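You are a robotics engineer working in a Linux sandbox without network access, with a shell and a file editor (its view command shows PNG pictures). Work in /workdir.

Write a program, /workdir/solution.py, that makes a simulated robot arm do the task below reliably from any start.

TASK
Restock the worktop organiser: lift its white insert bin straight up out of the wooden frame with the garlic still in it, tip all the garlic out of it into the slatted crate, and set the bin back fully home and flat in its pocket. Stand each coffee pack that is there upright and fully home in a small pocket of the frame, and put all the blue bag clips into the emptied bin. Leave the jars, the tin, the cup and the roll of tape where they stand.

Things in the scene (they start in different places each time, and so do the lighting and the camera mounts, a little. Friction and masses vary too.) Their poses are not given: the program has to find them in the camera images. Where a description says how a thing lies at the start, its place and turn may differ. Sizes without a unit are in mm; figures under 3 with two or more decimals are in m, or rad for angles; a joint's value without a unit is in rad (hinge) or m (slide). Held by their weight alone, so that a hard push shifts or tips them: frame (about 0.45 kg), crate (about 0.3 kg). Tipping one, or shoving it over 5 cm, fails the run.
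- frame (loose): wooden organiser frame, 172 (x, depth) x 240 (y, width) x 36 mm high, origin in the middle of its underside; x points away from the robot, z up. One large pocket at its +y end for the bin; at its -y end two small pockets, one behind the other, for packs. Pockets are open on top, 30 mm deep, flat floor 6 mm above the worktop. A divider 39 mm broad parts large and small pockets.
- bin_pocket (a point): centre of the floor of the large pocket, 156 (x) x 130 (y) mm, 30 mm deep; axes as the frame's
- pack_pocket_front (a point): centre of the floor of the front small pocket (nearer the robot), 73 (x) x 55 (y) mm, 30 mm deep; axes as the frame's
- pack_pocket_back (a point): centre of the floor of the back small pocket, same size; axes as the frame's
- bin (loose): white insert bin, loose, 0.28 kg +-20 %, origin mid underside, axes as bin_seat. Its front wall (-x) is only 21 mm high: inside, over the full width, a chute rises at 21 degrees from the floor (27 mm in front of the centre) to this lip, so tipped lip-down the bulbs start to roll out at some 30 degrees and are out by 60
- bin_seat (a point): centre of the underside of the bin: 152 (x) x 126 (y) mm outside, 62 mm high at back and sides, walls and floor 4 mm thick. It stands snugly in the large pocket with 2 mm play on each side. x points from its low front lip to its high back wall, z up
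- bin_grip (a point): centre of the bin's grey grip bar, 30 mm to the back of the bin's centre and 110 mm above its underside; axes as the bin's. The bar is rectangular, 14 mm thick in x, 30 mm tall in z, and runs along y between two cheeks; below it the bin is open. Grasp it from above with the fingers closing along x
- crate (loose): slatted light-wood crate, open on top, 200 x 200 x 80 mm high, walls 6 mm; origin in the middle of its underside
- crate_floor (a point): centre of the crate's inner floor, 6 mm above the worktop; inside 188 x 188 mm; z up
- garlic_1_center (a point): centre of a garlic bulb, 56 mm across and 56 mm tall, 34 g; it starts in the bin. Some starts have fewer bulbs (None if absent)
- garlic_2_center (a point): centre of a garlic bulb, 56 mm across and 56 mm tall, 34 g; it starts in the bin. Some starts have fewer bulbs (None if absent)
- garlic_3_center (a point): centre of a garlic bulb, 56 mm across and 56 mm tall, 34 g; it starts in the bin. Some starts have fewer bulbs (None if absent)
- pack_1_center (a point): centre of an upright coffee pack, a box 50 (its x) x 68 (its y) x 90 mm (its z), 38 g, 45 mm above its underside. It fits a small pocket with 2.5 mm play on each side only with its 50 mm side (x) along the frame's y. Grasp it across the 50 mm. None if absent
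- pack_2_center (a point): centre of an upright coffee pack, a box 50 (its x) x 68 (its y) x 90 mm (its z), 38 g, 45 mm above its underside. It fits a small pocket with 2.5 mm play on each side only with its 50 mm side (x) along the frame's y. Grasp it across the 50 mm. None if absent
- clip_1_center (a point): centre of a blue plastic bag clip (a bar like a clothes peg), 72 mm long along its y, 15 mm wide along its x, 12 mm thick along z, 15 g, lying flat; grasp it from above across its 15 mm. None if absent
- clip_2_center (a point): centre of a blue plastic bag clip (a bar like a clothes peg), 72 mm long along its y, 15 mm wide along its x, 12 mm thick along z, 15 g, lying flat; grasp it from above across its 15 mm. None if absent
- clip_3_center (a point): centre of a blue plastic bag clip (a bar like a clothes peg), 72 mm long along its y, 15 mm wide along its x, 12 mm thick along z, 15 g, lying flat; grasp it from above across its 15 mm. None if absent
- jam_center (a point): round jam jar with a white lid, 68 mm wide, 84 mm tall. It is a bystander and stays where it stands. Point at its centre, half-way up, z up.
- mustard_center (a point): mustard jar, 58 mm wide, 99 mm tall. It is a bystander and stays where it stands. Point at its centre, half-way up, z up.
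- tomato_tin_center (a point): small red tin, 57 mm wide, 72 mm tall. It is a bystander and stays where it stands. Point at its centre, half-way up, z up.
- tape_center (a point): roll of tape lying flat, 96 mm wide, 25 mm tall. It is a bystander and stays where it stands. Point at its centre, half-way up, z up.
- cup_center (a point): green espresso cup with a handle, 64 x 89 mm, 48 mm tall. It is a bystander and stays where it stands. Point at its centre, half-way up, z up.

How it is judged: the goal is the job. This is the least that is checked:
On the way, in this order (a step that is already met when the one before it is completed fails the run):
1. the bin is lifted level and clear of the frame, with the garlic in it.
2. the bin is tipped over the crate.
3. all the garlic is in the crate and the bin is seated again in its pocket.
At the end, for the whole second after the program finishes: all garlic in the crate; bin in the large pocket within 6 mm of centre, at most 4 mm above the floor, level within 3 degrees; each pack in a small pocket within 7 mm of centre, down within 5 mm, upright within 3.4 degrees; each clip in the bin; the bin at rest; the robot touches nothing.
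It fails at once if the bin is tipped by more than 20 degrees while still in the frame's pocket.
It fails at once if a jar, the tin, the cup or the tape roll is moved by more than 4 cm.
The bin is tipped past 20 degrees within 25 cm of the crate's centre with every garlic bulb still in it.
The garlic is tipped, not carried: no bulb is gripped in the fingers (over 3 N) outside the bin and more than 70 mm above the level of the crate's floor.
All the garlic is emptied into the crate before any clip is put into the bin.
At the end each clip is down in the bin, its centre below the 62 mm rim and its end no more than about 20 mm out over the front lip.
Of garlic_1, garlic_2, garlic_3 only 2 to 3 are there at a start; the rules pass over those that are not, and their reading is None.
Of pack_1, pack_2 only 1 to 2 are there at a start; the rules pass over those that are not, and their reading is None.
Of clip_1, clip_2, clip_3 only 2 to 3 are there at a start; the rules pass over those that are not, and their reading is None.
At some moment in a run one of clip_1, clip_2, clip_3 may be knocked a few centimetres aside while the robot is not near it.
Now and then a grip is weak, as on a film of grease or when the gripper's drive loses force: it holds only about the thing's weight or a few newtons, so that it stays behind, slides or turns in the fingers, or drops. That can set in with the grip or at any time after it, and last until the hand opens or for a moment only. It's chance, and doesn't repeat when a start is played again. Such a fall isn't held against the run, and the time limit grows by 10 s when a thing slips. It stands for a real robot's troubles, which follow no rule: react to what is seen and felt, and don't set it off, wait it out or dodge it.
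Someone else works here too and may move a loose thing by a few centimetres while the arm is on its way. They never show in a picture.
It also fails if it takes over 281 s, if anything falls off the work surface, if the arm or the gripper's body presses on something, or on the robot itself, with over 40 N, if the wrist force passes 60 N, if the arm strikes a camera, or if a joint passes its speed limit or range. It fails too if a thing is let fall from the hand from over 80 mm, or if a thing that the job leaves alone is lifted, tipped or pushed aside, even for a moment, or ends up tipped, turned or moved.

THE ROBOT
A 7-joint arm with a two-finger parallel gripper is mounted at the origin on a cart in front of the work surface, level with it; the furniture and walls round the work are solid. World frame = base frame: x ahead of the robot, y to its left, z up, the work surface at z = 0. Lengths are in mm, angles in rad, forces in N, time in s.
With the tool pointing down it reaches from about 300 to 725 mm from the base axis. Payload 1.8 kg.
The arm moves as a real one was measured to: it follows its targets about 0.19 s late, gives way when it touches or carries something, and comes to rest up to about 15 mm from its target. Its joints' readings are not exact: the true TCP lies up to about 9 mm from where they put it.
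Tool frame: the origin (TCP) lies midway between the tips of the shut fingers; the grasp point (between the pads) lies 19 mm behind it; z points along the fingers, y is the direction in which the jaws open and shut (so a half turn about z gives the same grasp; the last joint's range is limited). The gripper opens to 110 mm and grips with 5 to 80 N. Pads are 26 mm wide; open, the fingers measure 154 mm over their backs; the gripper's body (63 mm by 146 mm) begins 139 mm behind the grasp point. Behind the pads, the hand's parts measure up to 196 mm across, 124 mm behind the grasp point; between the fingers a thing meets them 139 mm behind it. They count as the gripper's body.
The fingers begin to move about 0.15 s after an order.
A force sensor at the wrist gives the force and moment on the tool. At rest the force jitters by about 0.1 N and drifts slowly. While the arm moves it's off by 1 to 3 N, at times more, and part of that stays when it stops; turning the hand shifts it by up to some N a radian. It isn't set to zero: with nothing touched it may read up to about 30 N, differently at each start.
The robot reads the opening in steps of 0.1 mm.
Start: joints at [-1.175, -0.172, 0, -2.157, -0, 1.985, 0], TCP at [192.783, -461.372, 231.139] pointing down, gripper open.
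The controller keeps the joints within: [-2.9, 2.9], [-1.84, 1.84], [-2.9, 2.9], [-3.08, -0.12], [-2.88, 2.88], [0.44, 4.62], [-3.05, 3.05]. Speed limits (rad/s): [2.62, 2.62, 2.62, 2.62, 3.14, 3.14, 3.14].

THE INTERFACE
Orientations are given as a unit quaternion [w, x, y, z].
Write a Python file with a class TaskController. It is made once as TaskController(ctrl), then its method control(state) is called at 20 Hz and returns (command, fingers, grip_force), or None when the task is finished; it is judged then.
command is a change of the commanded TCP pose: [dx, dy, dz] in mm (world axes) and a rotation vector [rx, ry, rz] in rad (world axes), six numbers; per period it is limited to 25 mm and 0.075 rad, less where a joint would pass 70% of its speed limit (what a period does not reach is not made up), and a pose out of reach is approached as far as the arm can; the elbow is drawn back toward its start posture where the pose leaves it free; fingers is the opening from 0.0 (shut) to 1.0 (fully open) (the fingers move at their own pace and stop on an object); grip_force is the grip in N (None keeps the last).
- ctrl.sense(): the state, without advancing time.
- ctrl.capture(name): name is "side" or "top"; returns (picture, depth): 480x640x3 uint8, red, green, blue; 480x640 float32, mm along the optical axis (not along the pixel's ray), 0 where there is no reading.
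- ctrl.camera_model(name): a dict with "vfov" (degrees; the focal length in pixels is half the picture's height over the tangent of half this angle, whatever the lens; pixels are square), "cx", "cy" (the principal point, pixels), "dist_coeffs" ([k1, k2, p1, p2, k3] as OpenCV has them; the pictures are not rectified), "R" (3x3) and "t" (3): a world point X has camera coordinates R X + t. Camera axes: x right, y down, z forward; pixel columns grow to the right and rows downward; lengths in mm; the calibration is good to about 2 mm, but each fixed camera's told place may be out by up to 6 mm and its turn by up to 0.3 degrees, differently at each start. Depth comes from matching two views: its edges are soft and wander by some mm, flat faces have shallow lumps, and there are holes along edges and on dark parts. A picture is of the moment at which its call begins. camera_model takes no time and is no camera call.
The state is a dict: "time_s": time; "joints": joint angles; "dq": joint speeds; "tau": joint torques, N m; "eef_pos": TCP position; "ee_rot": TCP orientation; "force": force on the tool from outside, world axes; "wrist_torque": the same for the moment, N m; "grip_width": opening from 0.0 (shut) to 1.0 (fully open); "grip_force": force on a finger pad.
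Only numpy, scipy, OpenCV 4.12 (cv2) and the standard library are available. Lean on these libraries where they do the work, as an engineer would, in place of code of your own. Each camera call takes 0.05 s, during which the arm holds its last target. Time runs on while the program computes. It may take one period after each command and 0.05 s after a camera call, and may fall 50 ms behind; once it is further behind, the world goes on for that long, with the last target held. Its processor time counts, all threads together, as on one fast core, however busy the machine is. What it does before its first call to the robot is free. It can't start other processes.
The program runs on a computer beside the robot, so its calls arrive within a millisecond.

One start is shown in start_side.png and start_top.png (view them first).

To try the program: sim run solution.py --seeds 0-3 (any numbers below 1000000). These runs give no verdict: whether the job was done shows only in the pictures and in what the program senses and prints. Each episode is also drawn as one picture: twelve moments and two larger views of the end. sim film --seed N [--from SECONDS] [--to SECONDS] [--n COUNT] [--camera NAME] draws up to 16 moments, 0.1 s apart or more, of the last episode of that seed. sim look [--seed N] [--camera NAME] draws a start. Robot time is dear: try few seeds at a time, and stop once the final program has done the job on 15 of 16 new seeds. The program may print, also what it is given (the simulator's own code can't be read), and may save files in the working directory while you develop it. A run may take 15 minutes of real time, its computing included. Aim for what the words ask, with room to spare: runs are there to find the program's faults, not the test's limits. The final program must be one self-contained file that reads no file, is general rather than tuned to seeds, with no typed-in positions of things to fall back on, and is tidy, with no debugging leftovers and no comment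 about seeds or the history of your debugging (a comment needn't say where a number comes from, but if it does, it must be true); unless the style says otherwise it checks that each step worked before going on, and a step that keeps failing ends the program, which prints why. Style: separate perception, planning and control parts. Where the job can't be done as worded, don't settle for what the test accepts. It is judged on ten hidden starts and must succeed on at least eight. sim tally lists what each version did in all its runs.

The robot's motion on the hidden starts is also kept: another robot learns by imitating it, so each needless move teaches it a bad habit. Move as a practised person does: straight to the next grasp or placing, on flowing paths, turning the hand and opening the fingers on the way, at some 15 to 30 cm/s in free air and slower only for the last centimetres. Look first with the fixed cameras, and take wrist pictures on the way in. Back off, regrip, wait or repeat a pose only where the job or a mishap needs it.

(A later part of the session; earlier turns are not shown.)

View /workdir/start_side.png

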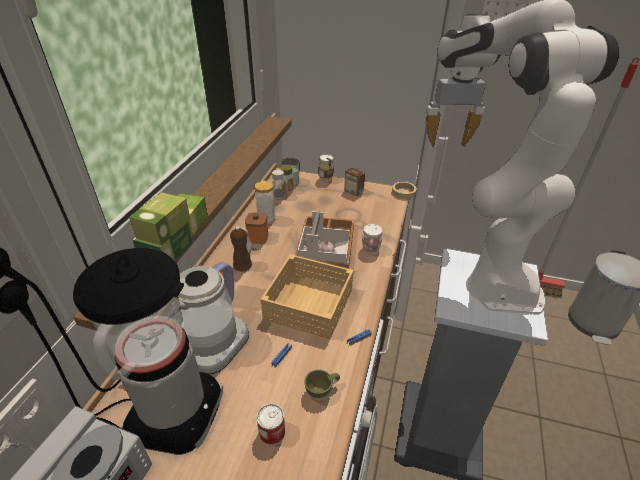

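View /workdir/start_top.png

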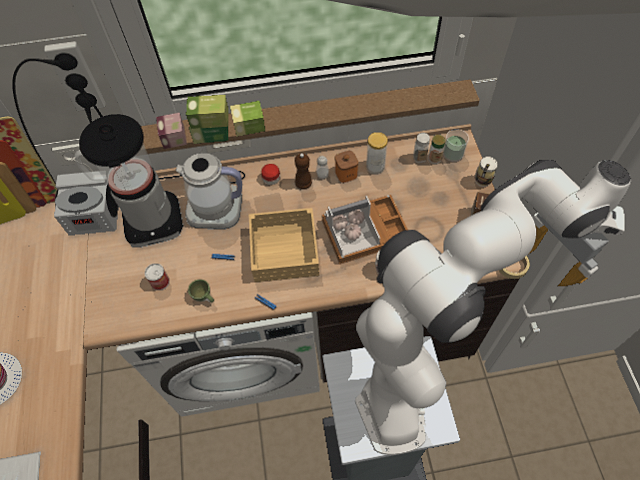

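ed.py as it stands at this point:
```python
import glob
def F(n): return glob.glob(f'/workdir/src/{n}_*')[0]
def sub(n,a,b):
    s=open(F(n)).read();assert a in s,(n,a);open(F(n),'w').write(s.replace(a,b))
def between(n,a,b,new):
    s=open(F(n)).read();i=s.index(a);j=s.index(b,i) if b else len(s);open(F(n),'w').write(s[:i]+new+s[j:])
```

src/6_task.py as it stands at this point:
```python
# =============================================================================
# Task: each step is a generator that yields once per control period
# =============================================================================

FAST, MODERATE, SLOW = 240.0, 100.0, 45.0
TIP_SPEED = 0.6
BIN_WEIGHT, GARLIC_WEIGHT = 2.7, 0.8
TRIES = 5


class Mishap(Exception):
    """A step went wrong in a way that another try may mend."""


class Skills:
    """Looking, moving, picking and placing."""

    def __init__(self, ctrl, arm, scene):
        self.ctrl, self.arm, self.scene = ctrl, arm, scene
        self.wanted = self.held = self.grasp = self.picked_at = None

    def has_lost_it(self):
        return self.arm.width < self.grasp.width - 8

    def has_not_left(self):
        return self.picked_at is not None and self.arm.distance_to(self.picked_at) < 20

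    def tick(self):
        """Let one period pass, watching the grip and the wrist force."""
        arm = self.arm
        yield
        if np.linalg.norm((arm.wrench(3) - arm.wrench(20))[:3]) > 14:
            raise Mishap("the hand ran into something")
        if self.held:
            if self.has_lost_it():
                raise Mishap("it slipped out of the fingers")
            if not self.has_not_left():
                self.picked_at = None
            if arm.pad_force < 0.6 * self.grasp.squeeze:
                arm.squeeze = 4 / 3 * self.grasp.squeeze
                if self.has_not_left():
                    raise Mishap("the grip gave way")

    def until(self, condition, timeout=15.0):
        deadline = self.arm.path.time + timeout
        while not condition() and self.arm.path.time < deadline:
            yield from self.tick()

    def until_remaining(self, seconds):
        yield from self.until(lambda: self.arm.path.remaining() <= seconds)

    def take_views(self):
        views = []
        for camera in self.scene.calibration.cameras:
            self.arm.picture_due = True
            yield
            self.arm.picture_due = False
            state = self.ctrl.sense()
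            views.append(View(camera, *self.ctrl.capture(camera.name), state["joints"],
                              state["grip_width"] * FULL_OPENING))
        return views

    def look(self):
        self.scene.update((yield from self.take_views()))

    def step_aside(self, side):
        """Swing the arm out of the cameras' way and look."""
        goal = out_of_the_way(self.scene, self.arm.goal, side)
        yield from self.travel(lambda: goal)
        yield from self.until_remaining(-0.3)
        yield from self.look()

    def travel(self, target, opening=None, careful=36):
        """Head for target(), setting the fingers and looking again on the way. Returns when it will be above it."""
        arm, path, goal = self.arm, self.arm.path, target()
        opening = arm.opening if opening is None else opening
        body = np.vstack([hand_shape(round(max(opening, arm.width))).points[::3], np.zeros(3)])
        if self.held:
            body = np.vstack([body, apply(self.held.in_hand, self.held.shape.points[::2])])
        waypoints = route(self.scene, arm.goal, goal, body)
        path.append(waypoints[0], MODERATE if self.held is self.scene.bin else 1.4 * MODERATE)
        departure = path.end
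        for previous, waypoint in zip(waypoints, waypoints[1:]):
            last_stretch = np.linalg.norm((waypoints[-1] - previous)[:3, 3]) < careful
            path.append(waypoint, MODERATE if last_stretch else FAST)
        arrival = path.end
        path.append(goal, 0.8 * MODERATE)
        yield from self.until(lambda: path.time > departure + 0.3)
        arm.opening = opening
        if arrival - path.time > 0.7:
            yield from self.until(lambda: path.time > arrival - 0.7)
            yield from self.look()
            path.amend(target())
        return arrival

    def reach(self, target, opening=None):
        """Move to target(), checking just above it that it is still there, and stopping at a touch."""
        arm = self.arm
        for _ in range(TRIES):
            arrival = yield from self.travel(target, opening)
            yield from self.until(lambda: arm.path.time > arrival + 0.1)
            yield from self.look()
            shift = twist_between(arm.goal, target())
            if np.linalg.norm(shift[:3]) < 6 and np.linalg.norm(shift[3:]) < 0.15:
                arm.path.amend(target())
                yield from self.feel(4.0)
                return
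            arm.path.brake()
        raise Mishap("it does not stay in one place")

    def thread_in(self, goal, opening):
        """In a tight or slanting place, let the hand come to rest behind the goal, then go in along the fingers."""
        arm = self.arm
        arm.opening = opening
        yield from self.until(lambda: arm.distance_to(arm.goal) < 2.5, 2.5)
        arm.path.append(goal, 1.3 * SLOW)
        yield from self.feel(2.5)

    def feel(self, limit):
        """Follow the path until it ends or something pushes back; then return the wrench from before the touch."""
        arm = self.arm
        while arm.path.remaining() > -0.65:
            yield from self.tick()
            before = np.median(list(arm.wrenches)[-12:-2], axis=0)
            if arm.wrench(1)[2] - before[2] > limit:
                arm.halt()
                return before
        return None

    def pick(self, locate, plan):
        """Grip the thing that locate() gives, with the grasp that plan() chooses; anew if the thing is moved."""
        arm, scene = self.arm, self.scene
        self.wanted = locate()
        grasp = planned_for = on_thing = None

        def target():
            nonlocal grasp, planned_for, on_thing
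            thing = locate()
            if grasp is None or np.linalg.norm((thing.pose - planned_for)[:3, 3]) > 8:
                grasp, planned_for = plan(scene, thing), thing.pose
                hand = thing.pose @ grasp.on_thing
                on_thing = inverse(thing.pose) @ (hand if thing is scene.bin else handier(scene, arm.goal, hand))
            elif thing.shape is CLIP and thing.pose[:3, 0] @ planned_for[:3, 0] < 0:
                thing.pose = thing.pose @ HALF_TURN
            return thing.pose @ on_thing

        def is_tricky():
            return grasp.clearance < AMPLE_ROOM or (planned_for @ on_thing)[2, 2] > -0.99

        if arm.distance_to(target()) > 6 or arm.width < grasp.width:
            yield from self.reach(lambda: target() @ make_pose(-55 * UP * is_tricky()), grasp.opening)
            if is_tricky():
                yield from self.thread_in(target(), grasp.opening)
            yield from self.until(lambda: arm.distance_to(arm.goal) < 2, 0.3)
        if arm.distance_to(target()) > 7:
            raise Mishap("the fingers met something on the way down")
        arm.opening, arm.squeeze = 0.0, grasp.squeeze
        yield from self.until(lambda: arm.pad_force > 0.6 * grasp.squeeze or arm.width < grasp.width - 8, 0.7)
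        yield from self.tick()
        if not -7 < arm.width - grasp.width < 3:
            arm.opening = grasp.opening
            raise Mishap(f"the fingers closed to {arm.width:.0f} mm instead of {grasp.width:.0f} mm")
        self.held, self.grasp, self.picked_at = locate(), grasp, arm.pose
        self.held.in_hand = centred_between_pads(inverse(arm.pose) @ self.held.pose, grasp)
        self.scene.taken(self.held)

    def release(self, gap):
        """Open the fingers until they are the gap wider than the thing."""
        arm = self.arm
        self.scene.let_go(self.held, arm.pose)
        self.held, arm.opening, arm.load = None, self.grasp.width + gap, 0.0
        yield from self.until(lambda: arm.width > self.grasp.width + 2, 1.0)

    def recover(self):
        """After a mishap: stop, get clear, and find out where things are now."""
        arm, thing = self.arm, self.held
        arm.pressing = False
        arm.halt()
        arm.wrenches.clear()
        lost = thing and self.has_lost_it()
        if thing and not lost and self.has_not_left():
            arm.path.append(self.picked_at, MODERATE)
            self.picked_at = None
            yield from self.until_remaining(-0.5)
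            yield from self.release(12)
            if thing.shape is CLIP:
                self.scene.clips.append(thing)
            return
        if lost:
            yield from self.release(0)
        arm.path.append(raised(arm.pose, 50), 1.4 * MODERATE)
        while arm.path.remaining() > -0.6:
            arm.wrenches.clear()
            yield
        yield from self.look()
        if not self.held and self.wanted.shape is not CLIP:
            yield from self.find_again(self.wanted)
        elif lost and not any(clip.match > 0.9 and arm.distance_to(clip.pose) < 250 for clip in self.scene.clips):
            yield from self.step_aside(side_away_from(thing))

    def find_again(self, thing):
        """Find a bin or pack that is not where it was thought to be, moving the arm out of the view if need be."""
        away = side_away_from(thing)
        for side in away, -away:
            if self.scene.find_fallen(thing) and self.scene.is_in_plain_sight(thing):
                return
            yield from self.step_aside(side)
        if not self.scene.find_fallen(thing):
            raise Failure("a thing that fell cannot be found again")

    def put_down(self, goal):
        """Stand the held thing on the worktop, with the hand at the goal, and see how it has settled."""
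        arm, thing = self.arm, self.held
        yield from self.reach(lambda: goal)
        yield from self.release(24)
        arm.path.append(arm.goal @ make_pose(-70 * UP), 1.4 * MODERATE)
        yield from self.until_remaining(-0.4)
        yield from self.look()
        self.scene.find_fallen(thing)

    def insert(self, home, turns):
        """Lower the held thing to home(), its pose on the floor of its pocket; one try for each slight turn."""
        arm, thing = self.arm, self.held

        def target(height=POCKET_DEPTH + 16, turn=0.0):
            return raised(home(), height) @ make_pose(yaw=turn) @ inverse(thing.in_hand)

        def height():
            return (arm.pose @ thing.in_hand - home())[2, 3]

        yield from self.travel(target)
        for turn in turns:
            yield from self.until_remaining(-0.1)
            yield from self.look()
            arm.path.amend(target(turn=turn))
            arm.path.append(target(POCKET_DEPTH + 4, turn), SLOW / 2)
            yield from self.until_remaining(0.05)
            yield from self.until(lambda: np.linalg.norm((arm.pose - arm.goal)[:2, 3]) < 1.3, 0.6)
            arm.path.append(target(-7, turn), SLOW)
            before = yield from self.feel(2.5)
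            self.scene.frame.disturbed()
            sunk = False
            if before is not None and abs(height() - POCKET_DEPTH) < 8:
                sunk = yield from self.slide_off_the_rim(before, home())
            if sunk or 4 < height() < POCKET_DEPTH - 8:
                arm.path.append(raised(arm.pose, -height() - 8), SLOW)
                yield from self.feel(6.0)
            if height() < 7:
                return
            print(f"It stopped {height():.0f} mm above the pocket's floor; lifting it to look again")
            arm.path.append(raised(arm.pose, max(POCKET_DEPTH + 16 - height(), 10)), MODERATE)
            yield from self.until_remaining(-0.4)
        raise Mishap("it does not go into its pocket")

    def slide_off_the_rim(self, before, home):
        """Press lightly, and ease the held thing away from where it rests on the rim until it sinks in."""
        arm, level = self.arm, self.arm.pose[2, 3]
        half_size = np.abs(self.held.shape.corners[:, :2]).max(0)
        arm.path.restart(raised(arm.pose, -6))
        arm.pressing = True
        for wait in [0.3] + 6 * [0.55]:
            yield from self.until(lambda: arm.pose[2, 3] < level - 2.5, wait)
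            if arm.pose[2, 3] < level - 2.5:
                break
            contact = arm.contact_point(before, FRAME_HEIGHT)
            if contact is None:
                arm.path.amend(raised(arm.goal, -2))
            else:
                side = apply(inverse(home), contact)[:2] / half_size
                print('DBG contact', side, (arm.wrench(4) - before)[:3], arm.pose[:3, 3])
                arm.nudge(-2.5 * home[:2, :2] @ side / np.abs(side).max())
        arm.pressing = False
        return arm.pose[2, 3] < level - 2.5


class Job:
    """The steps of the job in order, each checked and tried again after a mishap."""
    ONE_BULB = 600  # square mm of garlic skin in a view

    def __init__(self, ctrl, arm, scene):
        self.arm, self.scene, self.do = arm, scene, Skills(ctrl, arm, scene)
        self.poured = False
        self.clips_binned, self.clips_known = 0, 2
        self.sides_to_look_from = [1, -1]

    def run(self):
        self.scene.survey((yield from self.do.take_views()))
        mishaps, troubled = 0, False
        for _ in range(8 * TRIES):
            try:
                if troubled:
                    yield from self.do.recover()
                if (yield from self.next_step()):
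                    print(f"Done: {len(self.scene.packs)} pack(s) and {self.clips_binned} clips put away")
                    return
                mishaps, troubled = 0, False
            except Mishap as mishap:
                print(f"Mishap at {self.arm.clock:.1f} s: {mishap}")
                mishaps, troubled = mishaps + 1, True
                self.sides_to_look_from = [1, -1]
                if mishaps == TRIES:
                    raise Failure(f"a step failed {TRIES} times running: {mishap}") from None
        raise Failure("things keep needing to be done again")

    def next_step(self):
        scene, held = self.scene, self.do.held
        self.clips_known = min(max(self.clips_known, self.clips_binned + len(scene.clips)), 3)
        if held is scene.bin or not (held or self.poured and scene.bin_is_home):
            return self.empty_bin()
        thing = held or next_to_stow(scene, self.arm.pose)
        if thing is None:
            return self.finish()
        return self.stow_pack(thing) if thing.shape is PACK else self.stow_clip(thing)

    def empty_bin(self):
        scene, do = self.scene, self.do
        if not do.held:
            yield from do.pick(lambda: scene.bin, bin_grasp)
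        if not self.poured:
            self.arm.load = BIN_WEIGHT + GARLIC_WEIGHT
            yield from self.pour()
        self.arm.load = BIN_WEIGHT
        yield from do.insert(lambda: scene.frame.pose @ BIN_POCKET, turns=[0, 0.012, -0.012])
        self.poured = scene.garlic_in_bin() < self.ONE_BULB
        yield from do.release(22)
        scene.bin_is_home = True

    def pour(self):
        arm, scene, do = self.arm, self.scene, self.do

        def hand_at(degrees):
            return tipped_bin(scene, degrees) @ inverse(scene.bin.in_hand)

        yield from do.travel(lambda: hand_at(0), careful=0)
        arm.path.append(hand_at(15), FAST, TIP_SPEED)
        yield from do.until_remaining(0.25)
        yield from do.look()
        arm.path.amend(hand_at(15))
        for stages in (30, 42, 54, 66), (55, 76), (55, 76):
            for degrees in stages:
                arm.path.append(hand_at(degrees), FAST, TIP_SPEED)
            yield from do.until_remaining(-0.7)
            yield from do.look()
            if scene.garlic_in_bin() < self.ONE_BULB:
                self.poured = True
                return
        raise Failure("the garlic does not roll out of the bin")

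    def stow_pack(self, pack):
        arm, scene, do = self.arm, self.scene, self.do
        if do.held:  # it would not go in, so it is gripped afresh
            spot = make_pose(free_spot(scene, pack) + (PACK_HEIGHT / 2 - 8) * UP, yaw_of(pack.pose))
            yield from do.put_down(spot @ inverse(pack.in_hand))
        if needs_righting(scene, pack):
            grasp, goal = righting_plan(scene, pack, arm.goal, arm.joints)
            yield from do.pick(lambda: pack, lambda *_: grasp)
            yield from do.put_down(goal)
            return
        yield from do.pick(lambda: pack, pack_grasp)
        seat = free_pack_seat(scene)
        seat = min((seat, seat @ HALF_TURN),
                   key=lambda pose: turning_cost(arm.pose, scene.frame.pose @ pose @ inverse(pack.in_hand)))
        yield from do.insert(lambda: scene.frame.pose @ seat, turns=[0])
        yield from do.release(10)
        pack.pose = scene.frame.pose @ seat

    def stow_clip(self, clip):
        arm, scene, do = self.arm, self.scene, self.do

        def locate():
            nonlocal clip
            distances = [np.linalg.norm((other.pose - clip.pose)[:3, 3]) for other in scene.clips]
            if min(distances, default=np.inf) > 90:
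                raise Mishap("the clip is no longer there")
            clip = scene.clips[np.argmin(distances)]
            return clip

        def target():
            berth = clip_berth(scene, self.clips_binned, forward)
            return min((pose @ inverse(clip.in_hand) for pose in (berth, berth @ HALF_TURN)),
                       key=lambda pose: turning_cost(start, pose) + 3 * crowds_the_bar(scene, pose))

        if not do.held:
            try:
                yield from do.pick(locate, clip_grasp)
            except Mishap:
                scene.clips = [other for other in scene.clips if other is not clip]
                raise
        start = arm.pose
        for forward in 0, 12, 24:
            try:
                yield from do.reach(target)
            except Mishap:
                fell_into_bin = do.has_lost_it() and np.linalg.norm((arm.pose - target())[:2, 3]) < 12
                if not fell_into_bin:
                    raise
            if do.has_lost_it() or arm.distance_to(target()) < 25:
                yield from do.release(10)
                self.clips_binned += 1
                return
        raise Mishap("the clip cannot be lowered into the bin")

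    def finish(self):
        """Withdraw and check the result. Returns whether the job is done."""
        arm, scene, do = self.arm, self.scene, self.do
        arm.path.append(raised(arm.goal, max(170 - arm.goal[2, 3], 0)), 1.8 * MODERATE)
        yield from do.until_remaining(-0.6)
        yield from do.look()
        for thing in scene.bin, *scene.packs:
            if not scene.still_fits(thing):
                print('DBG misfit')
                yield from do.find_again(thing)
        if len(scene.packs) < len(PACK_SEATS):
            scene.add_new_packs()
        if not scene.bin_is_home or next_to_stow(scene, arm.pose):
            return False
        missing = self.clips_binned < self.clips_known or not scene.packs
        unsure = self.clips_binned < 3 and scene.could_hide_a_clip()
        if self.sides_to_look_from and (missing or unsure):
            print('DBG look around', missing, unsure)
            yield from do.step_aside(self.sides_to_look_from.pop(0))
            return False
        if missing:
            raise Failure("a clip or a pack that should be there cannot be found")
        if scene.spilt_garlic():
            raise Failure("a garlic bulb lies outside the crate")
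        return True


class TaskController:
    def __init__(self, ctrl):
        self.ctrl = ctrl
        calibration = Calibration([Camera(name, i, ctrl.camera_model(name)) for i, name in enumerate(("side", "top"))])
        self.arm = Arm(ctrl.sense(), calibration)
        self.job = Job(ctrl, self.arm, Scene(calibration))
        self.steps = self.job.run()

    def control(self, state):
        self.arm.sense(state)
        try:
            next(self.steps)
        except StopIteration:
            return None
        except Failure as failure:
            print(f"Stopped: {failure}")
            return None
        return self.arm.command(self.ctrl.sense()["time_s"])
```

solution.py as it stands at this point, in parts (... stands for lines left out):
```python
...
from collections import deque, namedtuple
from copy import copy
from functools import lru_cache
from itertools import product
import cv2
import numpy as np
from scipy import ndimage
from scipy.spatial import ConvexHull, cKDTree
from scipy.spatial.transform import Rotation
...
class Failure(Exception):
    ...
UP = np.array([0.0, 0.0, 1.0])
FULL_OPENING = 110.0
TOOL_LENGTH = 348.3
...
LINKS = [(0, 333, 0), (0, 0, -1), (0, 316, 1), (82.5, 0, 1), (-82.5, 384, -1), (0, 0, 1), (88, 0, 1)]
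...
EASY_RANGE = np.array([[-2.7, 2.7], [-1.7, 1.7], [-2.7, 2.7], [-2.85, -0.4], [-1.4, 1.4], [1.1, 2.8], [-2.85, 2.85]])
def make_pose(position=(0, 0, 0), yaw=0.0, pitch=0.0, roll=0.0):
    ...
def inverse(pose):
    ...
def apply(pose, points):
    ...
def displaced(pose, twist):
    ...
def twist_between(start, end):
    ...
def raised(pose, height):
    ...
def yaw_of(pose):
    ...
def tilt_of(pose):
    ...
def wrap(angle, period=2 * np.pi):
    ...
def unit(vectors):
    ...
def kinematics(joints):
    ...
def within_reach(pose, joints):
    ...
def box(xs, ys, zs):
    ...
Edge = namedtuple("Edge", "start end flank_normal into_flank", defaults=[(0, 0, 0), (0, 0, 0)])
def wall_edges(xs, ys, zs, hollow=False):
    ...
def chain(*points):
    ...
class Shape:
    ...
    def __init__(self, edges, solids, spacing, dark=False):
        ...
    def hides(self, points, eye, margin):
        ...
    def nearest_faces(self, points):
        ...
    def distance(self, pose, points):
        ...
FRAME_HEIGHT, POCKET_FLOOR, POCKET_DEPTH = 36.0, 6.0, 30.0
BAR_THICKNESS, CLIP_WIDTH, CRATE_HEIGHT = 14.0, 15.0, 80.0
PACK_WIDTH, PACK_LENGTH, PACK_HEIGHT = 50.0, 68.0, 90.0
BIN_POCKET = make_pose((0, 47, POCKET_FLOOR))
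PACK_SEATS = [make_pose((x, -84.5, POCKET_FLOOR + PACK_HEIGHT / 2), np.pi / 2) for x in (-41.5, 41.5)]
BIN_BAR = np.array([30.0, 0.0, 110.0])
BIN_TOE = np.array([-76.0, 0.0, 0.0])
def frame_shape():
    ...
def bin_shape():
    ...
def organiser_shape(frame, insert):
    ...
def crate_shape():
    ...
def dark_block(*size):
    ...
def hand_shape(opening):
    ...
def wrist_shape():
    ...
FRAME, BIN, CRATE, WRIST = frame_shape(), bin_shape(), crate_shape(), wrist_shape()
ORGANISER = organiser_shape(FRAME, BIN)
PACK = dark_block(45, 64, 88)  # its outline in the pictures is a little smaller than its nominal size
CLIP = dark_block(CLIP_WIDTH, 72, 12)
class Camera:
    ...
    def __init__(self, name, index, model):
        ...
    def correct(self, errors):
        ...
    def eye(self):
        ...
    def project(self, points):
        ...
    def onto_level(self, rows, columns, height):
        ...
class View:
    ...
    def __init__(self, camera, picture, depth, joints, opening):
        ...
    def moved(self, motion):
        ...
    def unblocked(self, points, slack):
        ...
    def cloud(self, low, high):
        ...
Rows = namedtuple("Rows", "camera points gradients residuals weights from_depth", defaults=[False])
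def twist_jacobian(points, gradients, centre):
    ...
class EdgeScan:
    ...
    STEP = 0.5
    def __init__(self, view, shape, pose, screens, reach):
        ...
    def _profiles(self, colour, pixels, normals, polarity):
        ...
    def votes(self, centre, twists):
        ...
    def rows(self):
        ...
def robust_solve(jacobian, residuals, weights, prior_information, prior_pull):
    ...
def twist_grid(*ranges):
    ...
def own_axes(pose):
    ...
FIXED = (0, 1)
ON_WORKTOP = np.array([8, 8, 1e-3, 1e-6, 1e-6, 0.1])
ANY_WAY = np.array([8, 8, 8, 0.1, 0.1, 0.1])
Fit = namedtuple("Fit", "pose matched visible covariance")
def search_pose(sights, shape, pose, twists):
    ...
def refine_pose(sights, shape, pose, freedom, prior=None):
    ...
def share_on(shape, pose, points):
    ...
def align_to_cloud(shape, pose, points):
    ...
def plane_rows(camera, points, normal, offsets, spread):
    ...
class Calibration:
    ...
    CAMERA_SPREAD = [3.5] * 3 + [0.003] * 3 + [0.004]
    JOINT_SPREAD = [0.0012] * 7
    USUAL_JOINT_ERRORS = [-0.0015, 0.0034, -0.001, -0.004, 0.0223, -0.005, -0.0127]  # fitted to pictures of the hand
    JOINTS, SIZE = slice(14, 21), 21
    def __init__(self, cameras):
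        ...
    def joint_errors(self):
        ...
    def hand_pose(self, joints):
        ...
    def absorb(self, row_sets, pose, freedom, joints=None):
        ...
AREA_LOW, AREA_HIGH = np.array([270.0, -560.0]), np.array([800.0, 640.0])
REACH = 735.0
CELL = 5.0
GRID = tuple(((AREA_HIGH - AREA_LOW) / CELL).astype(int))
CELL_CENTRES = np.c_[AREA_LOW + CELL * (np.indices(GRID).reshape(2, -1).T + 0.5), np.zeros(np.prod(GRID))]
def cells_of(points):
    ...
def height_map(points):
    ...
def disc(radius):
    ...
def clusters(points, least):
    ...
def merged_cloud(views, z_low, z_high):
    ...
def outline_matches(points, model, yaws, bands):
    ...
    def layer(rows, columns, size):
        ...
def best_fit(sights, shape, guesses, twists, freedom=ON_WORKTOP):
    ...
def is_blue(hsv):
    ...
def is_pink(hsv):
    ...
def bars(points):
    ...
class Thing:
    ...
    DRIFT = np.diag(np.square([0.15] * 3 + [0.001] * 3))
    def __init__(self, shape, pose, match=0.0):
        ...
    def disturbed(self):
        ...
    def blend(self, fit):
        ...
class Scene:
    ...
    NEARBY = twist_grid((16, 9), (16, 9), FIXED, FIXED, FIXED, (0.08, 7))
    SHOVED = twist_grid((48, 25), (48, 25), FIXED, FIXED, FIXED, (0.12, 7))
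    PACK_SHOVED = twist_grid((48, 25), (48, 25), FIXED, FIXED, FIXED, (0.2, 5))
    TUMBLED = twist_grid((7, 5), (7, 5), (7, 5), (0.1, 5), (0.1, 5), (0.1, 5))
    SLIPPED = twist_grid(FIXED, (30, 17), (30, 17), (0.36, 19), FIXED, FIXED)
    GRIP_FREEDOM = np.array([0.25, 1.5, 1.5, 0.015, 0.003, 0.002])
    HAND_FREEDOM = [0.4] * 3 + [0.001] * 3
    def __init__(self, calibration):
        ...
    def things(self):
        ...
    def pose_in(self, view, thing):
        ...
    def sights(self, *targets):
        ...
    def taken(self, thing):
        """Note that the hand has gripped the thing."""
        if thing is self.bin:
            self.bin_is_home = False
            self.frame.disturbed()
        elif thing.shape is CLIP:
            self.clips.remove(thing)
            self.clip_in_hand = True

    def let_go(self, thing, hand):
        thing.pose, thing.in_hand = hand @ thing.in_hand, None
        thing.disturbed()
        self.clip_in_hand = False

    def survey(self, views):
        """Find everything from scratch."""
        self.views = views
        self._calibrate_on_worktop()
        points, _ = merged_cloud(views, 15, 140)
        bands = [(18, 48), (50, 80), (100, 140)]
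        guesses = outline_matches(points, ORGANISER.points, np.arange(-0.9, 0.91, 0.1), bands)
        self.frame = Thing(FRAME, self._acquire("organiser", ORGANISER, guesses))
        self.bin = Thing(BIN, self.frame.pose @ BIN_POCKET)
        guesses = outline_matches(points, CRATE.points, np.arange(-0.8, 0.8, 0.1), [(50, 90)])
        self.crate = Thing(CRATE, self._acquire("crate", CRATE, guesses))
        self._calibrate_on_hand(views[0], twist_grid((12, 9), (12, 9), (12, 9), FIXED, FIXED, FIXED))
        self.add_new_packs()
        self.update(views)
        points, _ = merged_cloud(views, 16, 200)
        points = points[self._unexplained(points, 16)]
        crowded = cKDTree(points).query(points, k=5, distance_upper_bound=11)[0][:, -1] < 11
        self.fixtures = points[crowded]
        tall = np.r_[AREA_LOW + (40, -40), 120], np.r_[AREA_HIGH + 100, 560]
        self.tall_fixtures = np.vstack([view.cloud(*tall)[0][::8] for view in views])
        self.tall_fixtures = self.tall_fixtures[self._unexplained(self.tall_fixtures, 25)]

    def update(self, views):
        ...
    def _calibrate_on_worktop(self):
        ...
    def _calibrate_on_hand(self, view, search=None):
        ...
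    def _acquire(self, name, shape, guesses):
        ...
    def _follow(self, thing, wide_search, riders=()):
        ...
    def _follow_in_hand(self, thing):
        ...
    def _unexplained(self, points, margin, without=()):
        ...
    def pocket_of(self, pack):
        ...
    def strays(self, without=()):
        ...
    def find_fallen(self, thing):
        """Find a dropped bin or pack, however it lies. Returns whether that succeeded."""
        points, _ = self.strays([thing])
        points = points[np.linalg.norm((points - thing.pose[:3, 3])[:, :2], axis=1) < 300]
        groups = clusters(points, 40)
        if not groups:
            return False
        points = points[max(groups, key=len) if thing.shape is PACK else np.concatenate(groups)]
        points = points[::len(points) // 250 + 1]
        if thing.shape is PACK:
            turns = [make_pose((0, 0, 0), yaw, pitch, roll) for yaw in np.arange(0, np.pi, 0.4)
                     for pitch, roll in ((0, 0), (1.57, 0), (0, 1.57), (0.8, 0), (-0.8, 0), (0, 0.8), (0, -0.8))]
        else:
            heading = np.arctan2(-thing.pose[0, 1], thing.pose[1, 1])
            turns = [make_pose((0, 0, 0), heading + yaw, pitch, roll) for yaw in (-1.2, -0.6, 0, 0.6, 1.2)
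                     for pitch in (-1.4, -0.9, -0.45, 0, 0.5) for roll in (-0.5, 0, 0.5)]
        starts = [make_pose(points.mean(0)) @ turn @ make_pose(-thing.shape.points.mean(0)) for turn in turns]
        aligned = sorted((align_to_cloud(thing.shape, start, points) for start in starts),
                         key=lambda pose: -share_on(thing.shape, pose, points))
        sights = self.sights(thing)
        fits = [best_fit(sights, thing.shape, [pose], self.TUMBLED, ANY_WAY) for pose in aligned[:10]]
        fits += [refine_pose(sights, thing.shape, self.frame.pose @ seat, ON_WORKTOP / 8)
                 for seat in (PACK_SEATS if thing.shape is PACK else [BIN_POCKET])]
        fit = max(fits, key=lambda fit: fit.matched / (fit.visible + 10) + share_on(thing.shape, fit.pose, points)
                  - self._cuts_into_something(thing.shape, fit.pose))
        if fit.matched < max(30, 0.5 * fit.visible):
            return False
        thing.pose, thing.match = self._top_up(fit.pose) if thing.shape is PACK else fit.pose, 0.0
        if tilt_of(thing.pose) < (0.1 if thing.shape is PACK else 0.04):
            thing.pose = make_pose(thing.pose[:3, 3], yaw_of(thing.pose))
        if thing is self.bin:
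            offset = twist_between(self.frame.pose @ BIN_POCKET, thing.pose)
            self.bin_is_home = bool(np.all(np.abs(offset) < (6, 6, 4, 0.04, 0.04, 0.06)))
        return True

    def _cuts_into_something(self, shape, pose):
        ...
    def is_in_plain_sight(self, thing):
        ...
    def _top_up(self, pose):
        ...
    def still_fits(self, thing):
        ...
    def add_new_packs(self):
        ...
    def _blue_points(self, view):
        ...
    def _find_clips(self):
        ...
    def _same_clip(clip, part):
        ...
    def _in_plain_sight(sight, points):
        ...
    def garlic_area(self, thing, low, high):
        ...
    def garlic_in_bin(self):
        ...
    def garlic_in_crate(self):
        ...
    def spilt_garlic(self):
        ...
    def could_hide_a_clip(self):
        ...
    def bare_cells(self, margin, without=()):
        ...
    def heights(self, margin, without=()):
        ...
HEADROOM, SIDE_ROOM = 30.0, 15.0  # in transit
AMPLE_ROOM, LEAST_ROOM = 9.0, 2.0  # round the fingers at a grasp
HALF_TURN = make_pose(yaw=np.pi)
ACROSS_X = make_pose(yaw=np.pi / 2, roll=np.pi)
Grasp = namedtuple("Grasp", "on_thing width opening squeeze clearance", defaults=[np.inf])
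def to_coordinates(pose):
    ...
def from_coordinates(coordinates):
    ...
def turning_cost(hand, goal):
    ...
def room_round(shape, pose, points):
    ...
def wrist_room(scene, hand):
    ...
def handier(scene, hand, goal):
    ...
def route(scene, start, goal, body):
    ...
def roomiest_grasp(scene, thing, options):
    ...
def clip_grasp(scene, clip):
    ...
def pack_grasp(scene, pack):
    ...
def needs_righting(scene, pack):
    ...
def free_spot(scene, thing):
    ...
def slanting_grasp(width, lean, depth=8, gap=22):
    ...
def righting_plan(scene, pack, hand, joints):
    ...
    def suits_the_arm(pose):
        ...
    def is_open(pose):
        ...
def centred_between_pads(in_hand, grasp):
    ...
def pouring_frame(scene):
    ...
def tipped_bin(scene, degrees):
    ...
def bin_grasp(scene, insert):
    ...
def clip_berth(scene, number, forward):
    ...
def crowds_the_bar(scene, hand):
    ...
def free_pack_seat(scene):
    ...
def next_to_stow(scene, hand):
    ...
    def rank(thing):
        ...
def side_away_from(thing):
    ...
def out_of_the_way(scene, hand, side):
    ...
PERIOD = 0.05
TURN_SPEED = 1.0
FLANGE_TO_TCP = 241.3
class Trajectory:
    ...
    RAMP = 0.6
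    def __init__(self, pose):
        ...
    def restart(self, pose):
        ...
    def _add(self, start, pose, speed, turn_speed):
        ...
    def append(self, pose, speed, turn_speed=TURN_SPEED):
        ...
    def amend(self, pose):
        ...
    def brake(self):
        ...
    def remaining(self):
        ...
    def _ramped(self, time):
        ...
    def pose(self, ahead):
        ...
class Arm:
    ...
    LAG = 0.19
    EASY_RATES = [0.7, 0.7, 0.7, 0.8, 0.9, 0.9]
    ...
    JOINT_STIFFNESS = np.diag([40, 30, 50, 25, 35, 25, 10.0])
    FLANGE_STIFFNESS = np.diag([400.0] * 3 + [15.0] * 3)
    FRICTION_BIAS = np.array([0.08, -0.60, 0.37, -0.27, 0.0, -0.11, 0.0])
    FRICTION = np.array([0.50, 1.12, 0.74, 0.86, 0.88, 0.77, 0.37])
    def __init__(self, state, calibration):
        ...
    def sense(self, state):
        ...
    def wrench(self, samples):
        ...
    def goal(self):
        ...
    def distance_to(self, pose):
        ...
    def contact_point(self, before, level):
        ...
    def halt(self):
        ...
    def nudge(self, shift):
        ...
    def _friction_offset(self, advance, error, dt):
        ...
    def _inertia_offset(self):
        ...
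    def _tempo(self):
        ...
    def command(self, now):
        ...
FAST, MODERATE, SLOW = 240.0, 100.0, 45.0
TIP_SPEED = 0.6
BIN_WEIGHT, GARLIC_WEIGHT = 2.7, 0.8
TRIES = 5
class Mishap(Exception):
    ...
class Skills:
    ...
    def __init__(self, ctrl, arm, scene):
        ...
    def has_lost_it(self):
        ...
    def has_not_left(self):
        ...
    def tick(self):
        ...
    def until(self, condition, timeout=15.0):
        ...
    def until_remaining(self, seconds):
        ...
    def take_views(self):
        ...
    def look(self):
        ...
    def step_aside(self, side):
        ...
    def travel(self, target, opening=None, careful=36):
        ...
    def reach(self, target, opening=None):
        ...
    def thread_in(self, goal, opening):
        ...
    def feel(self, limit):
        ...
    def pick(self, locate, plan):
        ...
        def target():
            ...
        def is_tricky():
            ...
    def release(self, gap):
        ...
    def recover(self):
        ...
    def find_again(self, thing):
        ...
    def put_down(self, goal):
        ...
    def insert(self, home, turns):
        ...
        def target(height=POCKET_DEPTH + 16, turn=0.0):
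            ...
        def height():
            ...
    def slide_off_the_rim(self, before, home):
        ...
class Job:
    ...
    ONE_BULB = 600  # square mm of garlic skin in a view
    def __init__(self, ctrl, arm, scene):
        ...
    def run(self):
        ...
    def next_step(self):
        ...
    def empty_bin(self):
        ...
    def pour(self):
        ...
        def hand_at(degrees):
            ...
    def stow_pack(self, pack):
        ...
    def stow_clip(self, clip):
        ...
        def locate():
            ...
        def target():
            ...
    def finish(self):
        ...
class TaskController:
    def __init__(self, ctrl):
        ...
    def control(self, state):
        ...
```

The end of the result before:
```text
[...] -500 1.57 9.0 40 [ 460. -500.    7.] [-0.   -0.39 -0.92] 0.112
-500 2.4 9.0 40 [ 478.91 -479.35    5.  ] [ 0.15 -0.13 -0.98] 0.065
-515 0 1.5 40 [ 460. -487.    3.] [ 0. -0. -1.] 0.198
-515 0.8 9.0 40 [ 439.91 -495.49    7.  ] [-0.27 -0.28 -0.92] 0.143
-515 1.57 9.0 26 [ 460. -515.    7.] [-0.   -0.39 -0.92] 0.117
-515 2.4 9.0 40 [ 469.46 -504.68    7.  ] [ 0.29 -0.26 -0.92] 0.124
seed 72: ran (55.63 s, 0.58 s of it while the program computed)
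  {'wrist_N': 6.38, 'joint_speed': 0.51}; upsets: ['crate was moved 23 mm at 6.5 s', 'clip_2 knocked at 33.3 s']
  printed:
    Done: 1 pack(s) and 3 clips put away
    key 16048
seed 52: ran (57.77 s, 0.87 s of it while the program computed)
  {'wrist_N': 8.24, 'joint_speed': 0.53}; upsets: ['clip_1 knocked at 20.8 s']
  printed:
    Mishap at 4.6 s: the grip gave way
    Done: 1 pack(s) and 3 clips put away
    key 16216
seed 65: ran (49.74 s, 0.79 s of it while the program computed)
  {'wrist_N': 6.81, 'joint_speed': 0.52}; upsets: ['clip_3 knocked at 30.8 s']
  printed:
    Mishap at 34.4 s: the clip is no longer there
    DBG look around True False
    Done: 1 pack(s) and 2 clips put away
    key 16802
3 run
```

```bash
cd /workdir && python - <<'E'
from ed import *
between(3,"    def let_go","    def survey",'''    def let_go(self, thing, pose):
        thing.pose, thing.in_hand, self.clip_in_hand = pose, None, False
        thing.disturbed()
        self._note_if_bin_is_home()

    def _note_if_bin_is_home(self):
        offset = twist_between(self.frame.pose @ BIN_POCKET, self.bin.pose)
        self.bin_is_home = bool(np.all(np.abs(offset) < (6, 6, 4, 0.04, 0.04, 0.06)))

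''')
sub(3,"""        if thing is self.bin:
            offset = twist_between(self.frame.pose @ BIN_POCKET, thing.pose)
            self.bin_is_home = bool(np.all(np.abs(offset) < (6, 6, 4, 0.04, 0.04, 0.06)))
""","""        self._note_if_bin_is_home()
""")
between(6,"    def release","    def find_again",'''    def let_go(self, gap, pose=None):
        """Open the fingers the gap wider than the held thing, whose pose may be known better than by the grip."""
        self.scene.let_go(self.held, self.arm.pose @ self.held.in_hand if pose is None else pose)
        self.held, self.arm.opening, self.arm.load = None, self.grasp.width + gap, 0.0

    def release(self, gap, pose=None):
        """Let go, and look round while the fingers open."""
        self.let_go(gap, pose)
        yield from self.look()
        yield from self.until(lambda: self.arm.width > self.grasp.width + 2, 1.0)

    def recover(self):
        """After a mishap: stop, get clear, and find out where things are now."""
        arm, scene, thing = self.arm, self.scene, self.held
        arm.pressing = False
        arm.halt()
        arm.wrenches.clear()
        lost = thing and self.has_lost_it()
        if thing and not lost and self.has_not_left():
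            yield from self.set_back()
            return
        if lost:
            self.let_go(0)
        arm.path.append(raised(arm.pose, 50), 1.4 * MODERATE)
        while arm.path.remaining() > -0.6:
            arm.wrenches.clear()
            yield
        yield from self.look()
        if not self.held and self.wanted.shape is not CLIP:
            yield from self.find_again(self.wanted)
        elif lost and not any(clip.match > 0.9 and arm.distance_to(clip.pose) < 250 for clip in scene.clips):
            yield from self.step_aside(side_away_from(thing))

    def set_back(self):
        """Return a thing that has hardly been lifted to its place, to grip it afresh."""
        hand, self.picked_at = self.picked_at, None
        self.arm.path.append(hand, MODERATE)
        yield from self.until_remaining(-0.6)
        if self.held.shape is CLIP:
            self.scene.clips.append(self.held)
        yield from self.release(12, hand @ self.held.in_hand)

''')
sub(6,"""        yield from do.release(22)
        scene.bin_is_home = True
""","""        yield from do.release(22, scene.frame.pose @ BIN_POCKET)
""")
sub(6,"""        yield from do.release(10)
        pack.pose = scene.frame.pose @ seat
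""","""        yield from do.release(10, scene.frame.pose @ seat)
""")
sub(6,"""                grasp, planned_for = plan(scene, thing), thing.pose
""","""                under_way, grasp, planned_for = grasp is not None, plan(scene, thing), thing.pose
                arm.opening = grasp.opening if under_way else arm.opening
""")
E
sed -n '/^class Skills/,$p' src/6_task.py
```

```text
class Skills:
    """Looking, moving, picking and placing."""

    def __init__(self, ctrl, arm, scene):
        self.ctrl, self.arm, self.scene = ctrl, arm, scene
        self.wanted = self.held = self.grasp = self.picked_at = None

    def has_lost_it(self):
        return self.arm.width < self.grasp.width - 8

    def has_not_left(self):
        return self.picked_at is not None and self.arm.distance_to(self.picked_at) < 20

    def tick(self):
        """Let one period pass, watching the grip and the wrist force."""
        arm = self.arm
        yield
        if np.linalg.norm((arm.wrench(3) - arm.wrench(20))[:3]) > 14:
            raise Mishap("the hand ran into something")
        if self.held:
            if self.has_lost_it():
                raise Mishap("it slipped out of the fingers")
            if not self.has_not_left():
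                self.picked_at = None
            if arm.pad_force < 0.6 * self.grasp.squeeze:
                arm.squeeze = 4 / 3 * self.grasp.squeeze
                if self.has_not_left():
                    raise Mishap("the grip gave way")

    def until(self, condition, timeout=15.0):
        deadline = self.arm.path.time + timeout
        while not condition() and self.arm.path.time < deadline:
            yield from self.tick()

    def until_remaining(self, seconds):
        yield from self.until(lambda: self.arm.path.remaining() <= seconds)

    def take_views(self):
        views = []
        for camera in self.scene.calibration.cameras:
            self.arm.picture_due = True
            yield
            self.arm.picture_due = False
            state = self.ctrl.sense()
            views.append(View(camera, *self.ctrl.capture(camera.name), state["joints"],
                              state["grip_width"] * FULL_OPENING))
        return views

    def look(self):
        self.scene.update((yield from self.take_views()))

    def step_aside(self, side):
        """Swing the arm out of the cameras' way and look."""
        goal = out_of_the_way(self.scene, self.arm.goal, side)
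        yield from self.travel(lambda: goal)
        yield from self.until_remaining(-0.3)
        yield from self.look()

    def travel(self, target, opening=None, careful=36):
        """Head for target(), setting the fingers and looking again on the way. Returns when it will be above it."""
        arm, path, goal = self.arm, self.arm.path, target()
        opening = arm.opening if opening is None else opening
        body = np.vstack([hand_shape(round(max(opening, arm.width))).points[::3], np.zeros(3)])
        if self.held:
            body = np.vstack([body, apply(self.held.in_hand, self.held.shape.points[::2])])
        waypoints = route(self.scene, arm.goal, goal, body)
        path.append(waypoints[0], MODERATE if self.held is self.scene.bin else 1.4 * MODERATE)
        departure = path.end
        for previous, waypoint in zip(waypoints, waypoints[1:]):
            last_stretch = np.linalg.norm((waypoints[-1] - previous)[:3, 3]) < careful
            path.append(waypoint, MODERATE if last_stretch else FAST)
        arrival = path.end
        path.append(goal, 0.8 * MODERATE)
        yield from self.until(lambda: path.time > departure + 0.3)
        arm.opening = opening
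        if arrival - path.time > 0.7:
            yield from self.until(lambda: path.time > arrival - 0.7)
            yield from self.look()
            path.amend(target())
        return arrival

    def reach(self, target, opening=None):
        """Move to target(), checking just above it that it is still there, and stopping at a touch."""
        arm = self.arm
        for _ in range(TRIES):
            arrival = yield from self.travel(target, opening)
            yield from self.until(lambda: arm.path.time > arrival + 0.1)
            yield from self.look()
            shift = twist_between(arm.goal, target())
            if np.linalg.norm(shift[:3]) < 6 and np.linalg.norm(shift[3:]) < 0.15:
                arm.path.amend(target())
                yield from self.feel(4.0)
                return
            arm.path.brake()
        raise Mishap("it does not stay in one place")

    def thread_in(self, goal, opening):
        """In a tight or slanting place, let the hand come to rest behind the goal, then go in along the fingers."""
        arm = self.arm
        arm.opening = opening
        yield from self.until(lambda: arm.distance_to(arm.goal) < 2.5, 2.5)
        arm.path.append(goal, 1.3 * SLOW)
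        yield from self.feel(2.5)

    def feel(self, limit):
        """Follow the path until it ends or something pushes back; then return the wrench from before the touch."""
        arm = self.arm
        while arm.path.remaining() > -0.65:
            yield from self.tick()
            before = np.median(list(arm.wrenches)[-12:-2], axis=0)
            if arm.wrench(1)[2] - before[2] > limit:
                arm.halt()
                return before
        return None

    def pick(self, locate, plan):
        """Grip the thing that locate() gives, with the grasp that plan() chooses; anew if the thing is moved."""
        arm, scene = self.arm, self.scene
        self.wanted = locate()
        grasp = planned_for = on_thing = None

        def target():
            nonlocal grasp, planned_for, on_thing
            thing = locate()
            if grasp is None or np.linalg.norm((thing.pose - planned_for)[:3, 3]) > 8:
                under_way, grasp, planned_for = grasp is not None, plan(scene, thing), thing.pose
                arm.opening = grasp.opening if under_way else arm.opening
                hand = thing.pose @ grasp.on_thing
                on_thing = inverse(thing.pose) @ (hand if thing is scene.bin else handier(scene, arm.goal, hand))
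            elif thing.shape is CLIP and thing.pose[:3, 0] @ planned_for[:3, 0] < 0:
                thing.pose = thing.pose @ HALF_TURN
            return thing.pose @ on_thing

        def is_tricky():
            return grasp.clearance < AMPLE_ROOM or (planned_for @ on_thing)[2, 2] > -0.99

        if arm.distance_to(target()) > 6 or arm.width < grasp.width:
            yield from self.reach(lambda: target() @ make_pose(-55 * UP * is_tricky()), grasp.opening)
            if is_tricky():
                yield from self.thread_in(target(), grasp.opening)
            yield from self.until(lambda: arm.distance_to(arm.goal) < 2, 0.3)
        if arm.distance_to(target()) > 7:
            raise Mishap("the fingers met something on the way down")
        arm.opening, arm.squeeze = 0.0, grasp.squeeze
        yield from self.until(lambda: arm.pad_force > 0.6 * grasp.squeeze or arm.width < grasp.width - 8, 0.7)
        yield from self.tick()
        if not -7 < arm.width - grasp.width < 3:
            arm.opening = grasp.opening
            raise Mishap(f"the fingers closed to {arm.width:.0f} mm instead of {grasp.width:.0f} mm")
        self.held, self.grasp, self.picked_at = locate(), grasp, arm.pose
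        self.held.in_hand = centred_between_pads(inverse(arm.pose) @ self.held.pose, grasp)
        self.scene.taken(self.held)

    def let_go(self, gap, pose=None):
        """Open the fingers the gap wider than the held thing, whose pose may be known better than by the grip."""
        self.scene.let_go(self.held, self.arm.pose @ self.held.in_hand if pose is None else pose)
        self.held, self.arm.opening, self.arm.load = None, self.grasp.width + gap, 0.0

    def release(self, gap, pose=None):
        """Let go, and look round while the fingers open."""
        self.let_go(gap, pose)
        yield from self.look()
        yield from self.until(lambda: self.arm.width > self.grasp.width + 2, 1.0)

    def recover(self):
        """After a mishap: stop, get clear, and find out where things are now."""
        arm, scene, thing = self.arm, self.scene, self.held
        arm.pressing = False
        arm.halt()
        arm.wrenches.clear()
        lost = thing and self.has_lost_it()
        if thing and not lost and self.has_not_left():
            yield from self.set_back()
            return
        if lost:
            self.let_go(0)
        arm.path.append(raised(arm.pose, 50), 1.4 * MODERATE)
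        while arm.path.remaining() > -0.6:
            arm.wrenches.clear()
            yield
        yield from self.look()
        if not self.held and self.wanted.shape is not CLIP:
            yield from self.find_again(self.wanted)
        elif lost and not any(clip.match > 0.9 and arm.distance_to(clip.pose) < 250 for clip in scene.clips):
            yield from self.step_aside(side_away_from(thing))

    def set_back(self):
        """Return a thing that has hardly been lifted to its place, to grip it afresh."""
        hand, self.picked_at = self.picked_at, None
        self.arm.path.append(hand, MODERATE)
        yield from self.until_remaining(-0.6)
        if self.held.shape is CLIP:
            self.scene.clips.append(self.held)
        yield from self.release(12, hand @ self.held.in_hand)

    def find_again(self, thing):
        """Find a bin or pack that is not where it was thought to be, moving the arm out of the view if need be."""
        away = side_away_from(thing)
        for side in away, -away:
            if self.scene.find_fallen(thing) and self.scene.is_in_plain_sight(thing):
                return
            yield from self.step_aside(side)
        if not self.scene.find_fallen(thing):
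            raise Failure("a thing that fell cannot be found again")

    def put_down(self, goal):
        """Stand the held thing on the worktop, with the hand at the goal, and see how it has settled."""
        arm, thing = self.arm, self.held
        yield from self.reach(lambda: goal)
        yield from self.release(24)
        arm.path.append(arm.goal @ make_pose(-70 * UP), 1.4 * MODERATE)
        yield from self.until_remaining(-0.4)
        yield from self.look()
        self.scene.find_fallen(thing)

    def insert(self, home, turns):
        """Lower the held thing to home(), its pose on the floor of its pocket; one try for each slight turn."""
        arm, thing = self.arm, self.held

        def target(height=POCKET_DEPTH + 16, turn=0.0):
            return raised(home(), height) @ make_pose(yaw=turn) @ inverse(thing.in_hand)

        def height():
            return (arm.pose @ thing.in_hand - home())[2, 3]

        yield from self.travel(target)
        for turn in turns:
            yield from self.until_remaining(-0.1)
            yield from self.look()
            arm.path.amend(target(turn=turn))
            arm.path.append(target(POCKET_DEPTH + 4, turn), SLOW / 2)
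            yield from self.until_remaining(0.05)
            yield from self.until(lambda: np.linalg.norm((arm.pose - arm.goal)[:2, 3]) < 1.3, 0.6)
            arm.path.append(target(-7, turn), SLOW)
            before = yield from self.feel(2.5)
            self.scene.frame.disturbed()
            sunk = False
            if before is not None and abs(height() - POCKET_DEPTH) < 8:
                sunk = yield from self.slide_off_the_rim(before, home())
            if sunk or 4 < height() < POCKET_DEPTH - 8:
                arm.path.append(raised(arm.pose, -height() - 8), SLOW)
                yield from self.feel(6.0)
            if height() < 7:
                return
            print(f"It stopped {height():.0f} mm above the pocket's floor; lifting it to look again")
            arm.path.append(raised(arm.pose, max(POCKET_DEPTH + 16 - height(), 10)), MODERATE)
            yield from self.until_remaining(-0.4)
        raise Mishap("it does not go into its pocket")

    def slide_off_the_rim(self, before, home):
        """Press lightly, and ease the held thing away from where it rests on the rim until it sinks in."""
        arm, level = self.arm, self.arm.pose[2, 3]
        half_size = np.abs(self.held.shape.corners[:, :2]).max(0)
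        arm.path.restart(raised(arm.pose, -6))
        arm.pressing = True
        for wait in [0.3] + 6 * [0.55]:
            yield from self.until(lambda: arm.pose[2, 3] < level - 2.5, wait)
            if arm.pose[2, 3] < level - 2.5:
                break
            contact = arm.contact_point(before, FRAME_HEIGHT)
            if contact is None:
                arm.path.amend(raised(arm.goal, -2))
            else:
                side = apply(inverse(home), contact)[:2] / half_size
                print('DBG contact', side, (arm.wrench(4) - before)[:3], arm.pose[:3, 3])
                arm.nudge(-2.5 * home[:2, :2] @ side / np.abs(side).max())
        arm.pressing = False
        return arm.pose[2, 3] < level - 2.5


class Job:
    """The steps of the job in order, each checked and tried again after a mishap."""
    ONE_BULB = 600  # square mm of garlic skin in a view

    def __init__(self, ctrl, arm, scene):
        self.arm, self.scene, self.do = arm, scene, Skills(ctrl, arm, scene)
        self.poured = False
        self.clips_binned, self.clips_known = 0, 2
        self.sides_to_look_from = [1, -1]

    def run(self):
        self.scene.survey((yield from self.do.take_views()))
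        mishaps, troubled = 0, False
        for _ in range(8 * TRIES):
            try:
                if troubled:
                    yield from self.do.recover()
                if (yield from self.next_step()):
                    print(f"Done: {len(self.scene.packs)} pack(s) and {self.clips_binned} clips put away")
                    return
                mishaps, troubled = 0, False
            except Mishap as mishap:
                print(f"Mishap at {self.arm.clock:.1f} s: {mishap}")
                mishaps, troubled = mishaps + 1, True
                self.sides_to_look_from = [1, -1]
                if mishaps == TRIES:
                    raise Failure(f"a step failed {TRIES} times running: {mishap}") from None
        raise Failure("things keep needing to be done again")

    def next_step(self):
        scene, held = self.scene, self.do.held
        self.clips_known = min(max(self.clips_known, self.clips_binned + len(scene.clips)), 3)
        if held is scene.bin or not (held or self.poured and scene.bin_is_home):
            return self.empty_bin()
        thing = held or next_to_stow(scene, self.arm.pose)
        if thing is None:
            return self.finish()
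        return self.stow_pack(thing) if thing.shape is PACK else self.stow_clip(thing)

    def empty_bin(self):
        scene, do = self.scene, self.do
        if not do.held:
            yield from do.pick(lambda: scene.bin, bin_grasp)
        if not self.poured:
            self.arm.load = BIN_WEIGHT + GARLIC_WEIGHT
            yield from self.pour()
        self.arm.load = BIN_WEIGHT
        yield from do.insert(lambda: scene.frame.pose @ BIN_POCKET, turns=[0, 0.012, -0.012])
        self.poured = scene.garlic_in_bin() < self.ONE_BULB
        yield from do.release(22, scene.frame.pose @ BIN_POCKET)

    def pour(self):
        arm, scene, do = self.arm, self.scene, self.do

        def hand_at(degrees):
            return tipped_bin(scene, degrees) @ inverse(scene.bin.in_hand)

        yield from do.travel(lambda: hand_at(0), careful=0)
        arm.path.append(hand_at(15), FAST, TIP_SPEED)
        yield from do.until_remaining(0.25)
        yield from do.look()
        arm.path.amend(hand_at(15))
        for stages in (30, 42, 54, 66), (55, 76), (55, 76):
            for degrees in stages:
                arm.path.append(hand_at(degrees), FAST, TIP_SPEED)
            yield from do.until_remaining(-0.7)
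            yield from do.look()
            if scene.garlic_in_bin() < self.ONE_BULB:
                self.poured = True
                return
        raise Failure("the garlic does not roll out of the bin")

    def stow_pack(self, pack):
        arm, scene, do = self.arm, self.scene, self.do
        if do.held:  # it would not go in, so it is gripped afresh
            spot = make_pose(free_spot(scene, pack) + (PACK_HEIGHT / 2 - 8) * UP, yaw_of(pack.pose))
            yield from do.put_down(spot @ inverse(pack.in_hand))
        if needs_righting(scene, pack):
            grasp, goal = righting_plan(scene, pack, arm.goal, arm.joints)
            yield from do.pick(lambda: pack, lambda *_: grasp)
            yield from do.put_down(goal)
            return
        yield from do.pick(lambda: pack, pack_grasp)
        seat = free_pack_seat(scene)
        seat = min((seat, seat @ HALF_TURN),
                   key=lambda pose: turning_cost(arm.pose, scene.frame.pose @ pose @ inverse(pack.in_hand)))
        yield from do.insert(lambda: scene.frame.pose @ seat, turns=[0])
        yield from do.release(10, scene.frame.pose @ seat)

    def stow_clip(self, clip):
        arm, scene, do = self.arm, self.scene, self.do

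        def locate():
            nonlocal clip
            distances = [np.linalg.norm((other.pose - clip.pose)[:3, 3]) for other in scene.clips]
            if min(distances, default=np.inf) > 90:
                raise Mishap("the clip is no longer there")
            clip = scene.clips[np.argmin(distances)]
            return clip

        def target():
            berth = clip_berth(scene, self.clips_binned, forward)
            return min((pose @ inverse(clip.in_hand) for pose in (berth, berth @ HALF_TURN)),
                       key=lambda pose: turning_cost(start, pose) + 3 * crowds_the_bar(scene, pose))

        if not do.held:
            try:
                yield from do.pick(locate, clip_grasp)
            except Mishap:
                scene.clips = [other for other in scene.clips if other is not clip]
                raise
        start = arm.pose
        for forward in 0, 12, 24:
            try:
                yield from do.reach(target)
            except Mishap:
                fell_into_bin = do.has_lost_it() and np.linalg.norm((arm.pose - target())[:2, 3]) < 12
                if not fell_into_bin:
                    raise
            if do.has_lost_it() or arm.distance_to(target()) < 25:
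                yield from do.release(10)
                self.clips_binned += 1
                return
        raise Mishap("the clip cannot be lowered into the bin")

    def finish(self):
        """Withdraw and check the result. Returns whether the job is done."""
        arm, scene, do = self.arm, self.scene, self.do
        arm.path.append(raised(arm.goal, max(170 - arm.goal[2, 3], 0)), 1.8 * MODERATE)
        yield from do.until_remaining(-0.6)
        yield from do.look()
        for thing in scene.bin, *scene.packs:
            if not scene.still_fits(thing):
                print('DBG misfit')
                yield from do.find_again(thing)
        if len(scene.packs) < len(PACK_SEATS):
            scene.add_new_packs()
        if not scene.bin_is_home or next_to_stow(scene, arm.pose):
            return False
        missing = self.clips_binned < self.clips_known or not scene.packs
        unsure = self.clips_binned < 3 and scene.could_hide_a_clip()
        if self.sides_to_look_from and (missing or unsure):
            print('DBG look around', missing, unsure)
            yield from do.step_aside(self.sides_to_look_from.pop(0))
            return False
        if missing:
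            raise Failure("a clip or a pack that should be there cannot be found")
        if scene.spilt_garlic():
            raise Failure("a garlic bulb lies outside the crate")
        return True


class TaskController:
    def __init__(self, ctrl):
        self.ctrl = ctrl
        calibration = Calibration([Camera(name, i, ctrl.camera_model(name)) for i, name in enumerate(("side", "top"))])
        self.arm = Arm(ctrl.sense(), calibration)
        self.job = Job(ctrl, self.arm, Scene(calibration))
        self.steps = self.job.run()

    def control(self, state):
        self.arm.sense(state)
        try:
            next(self.steps)
        except StopIteration:
            return None
        except Failure as failure:
            print(f"Stopped: {failure}")
            return None
        return self.arm.command(self.ctrl.sense()["time_s"])
```

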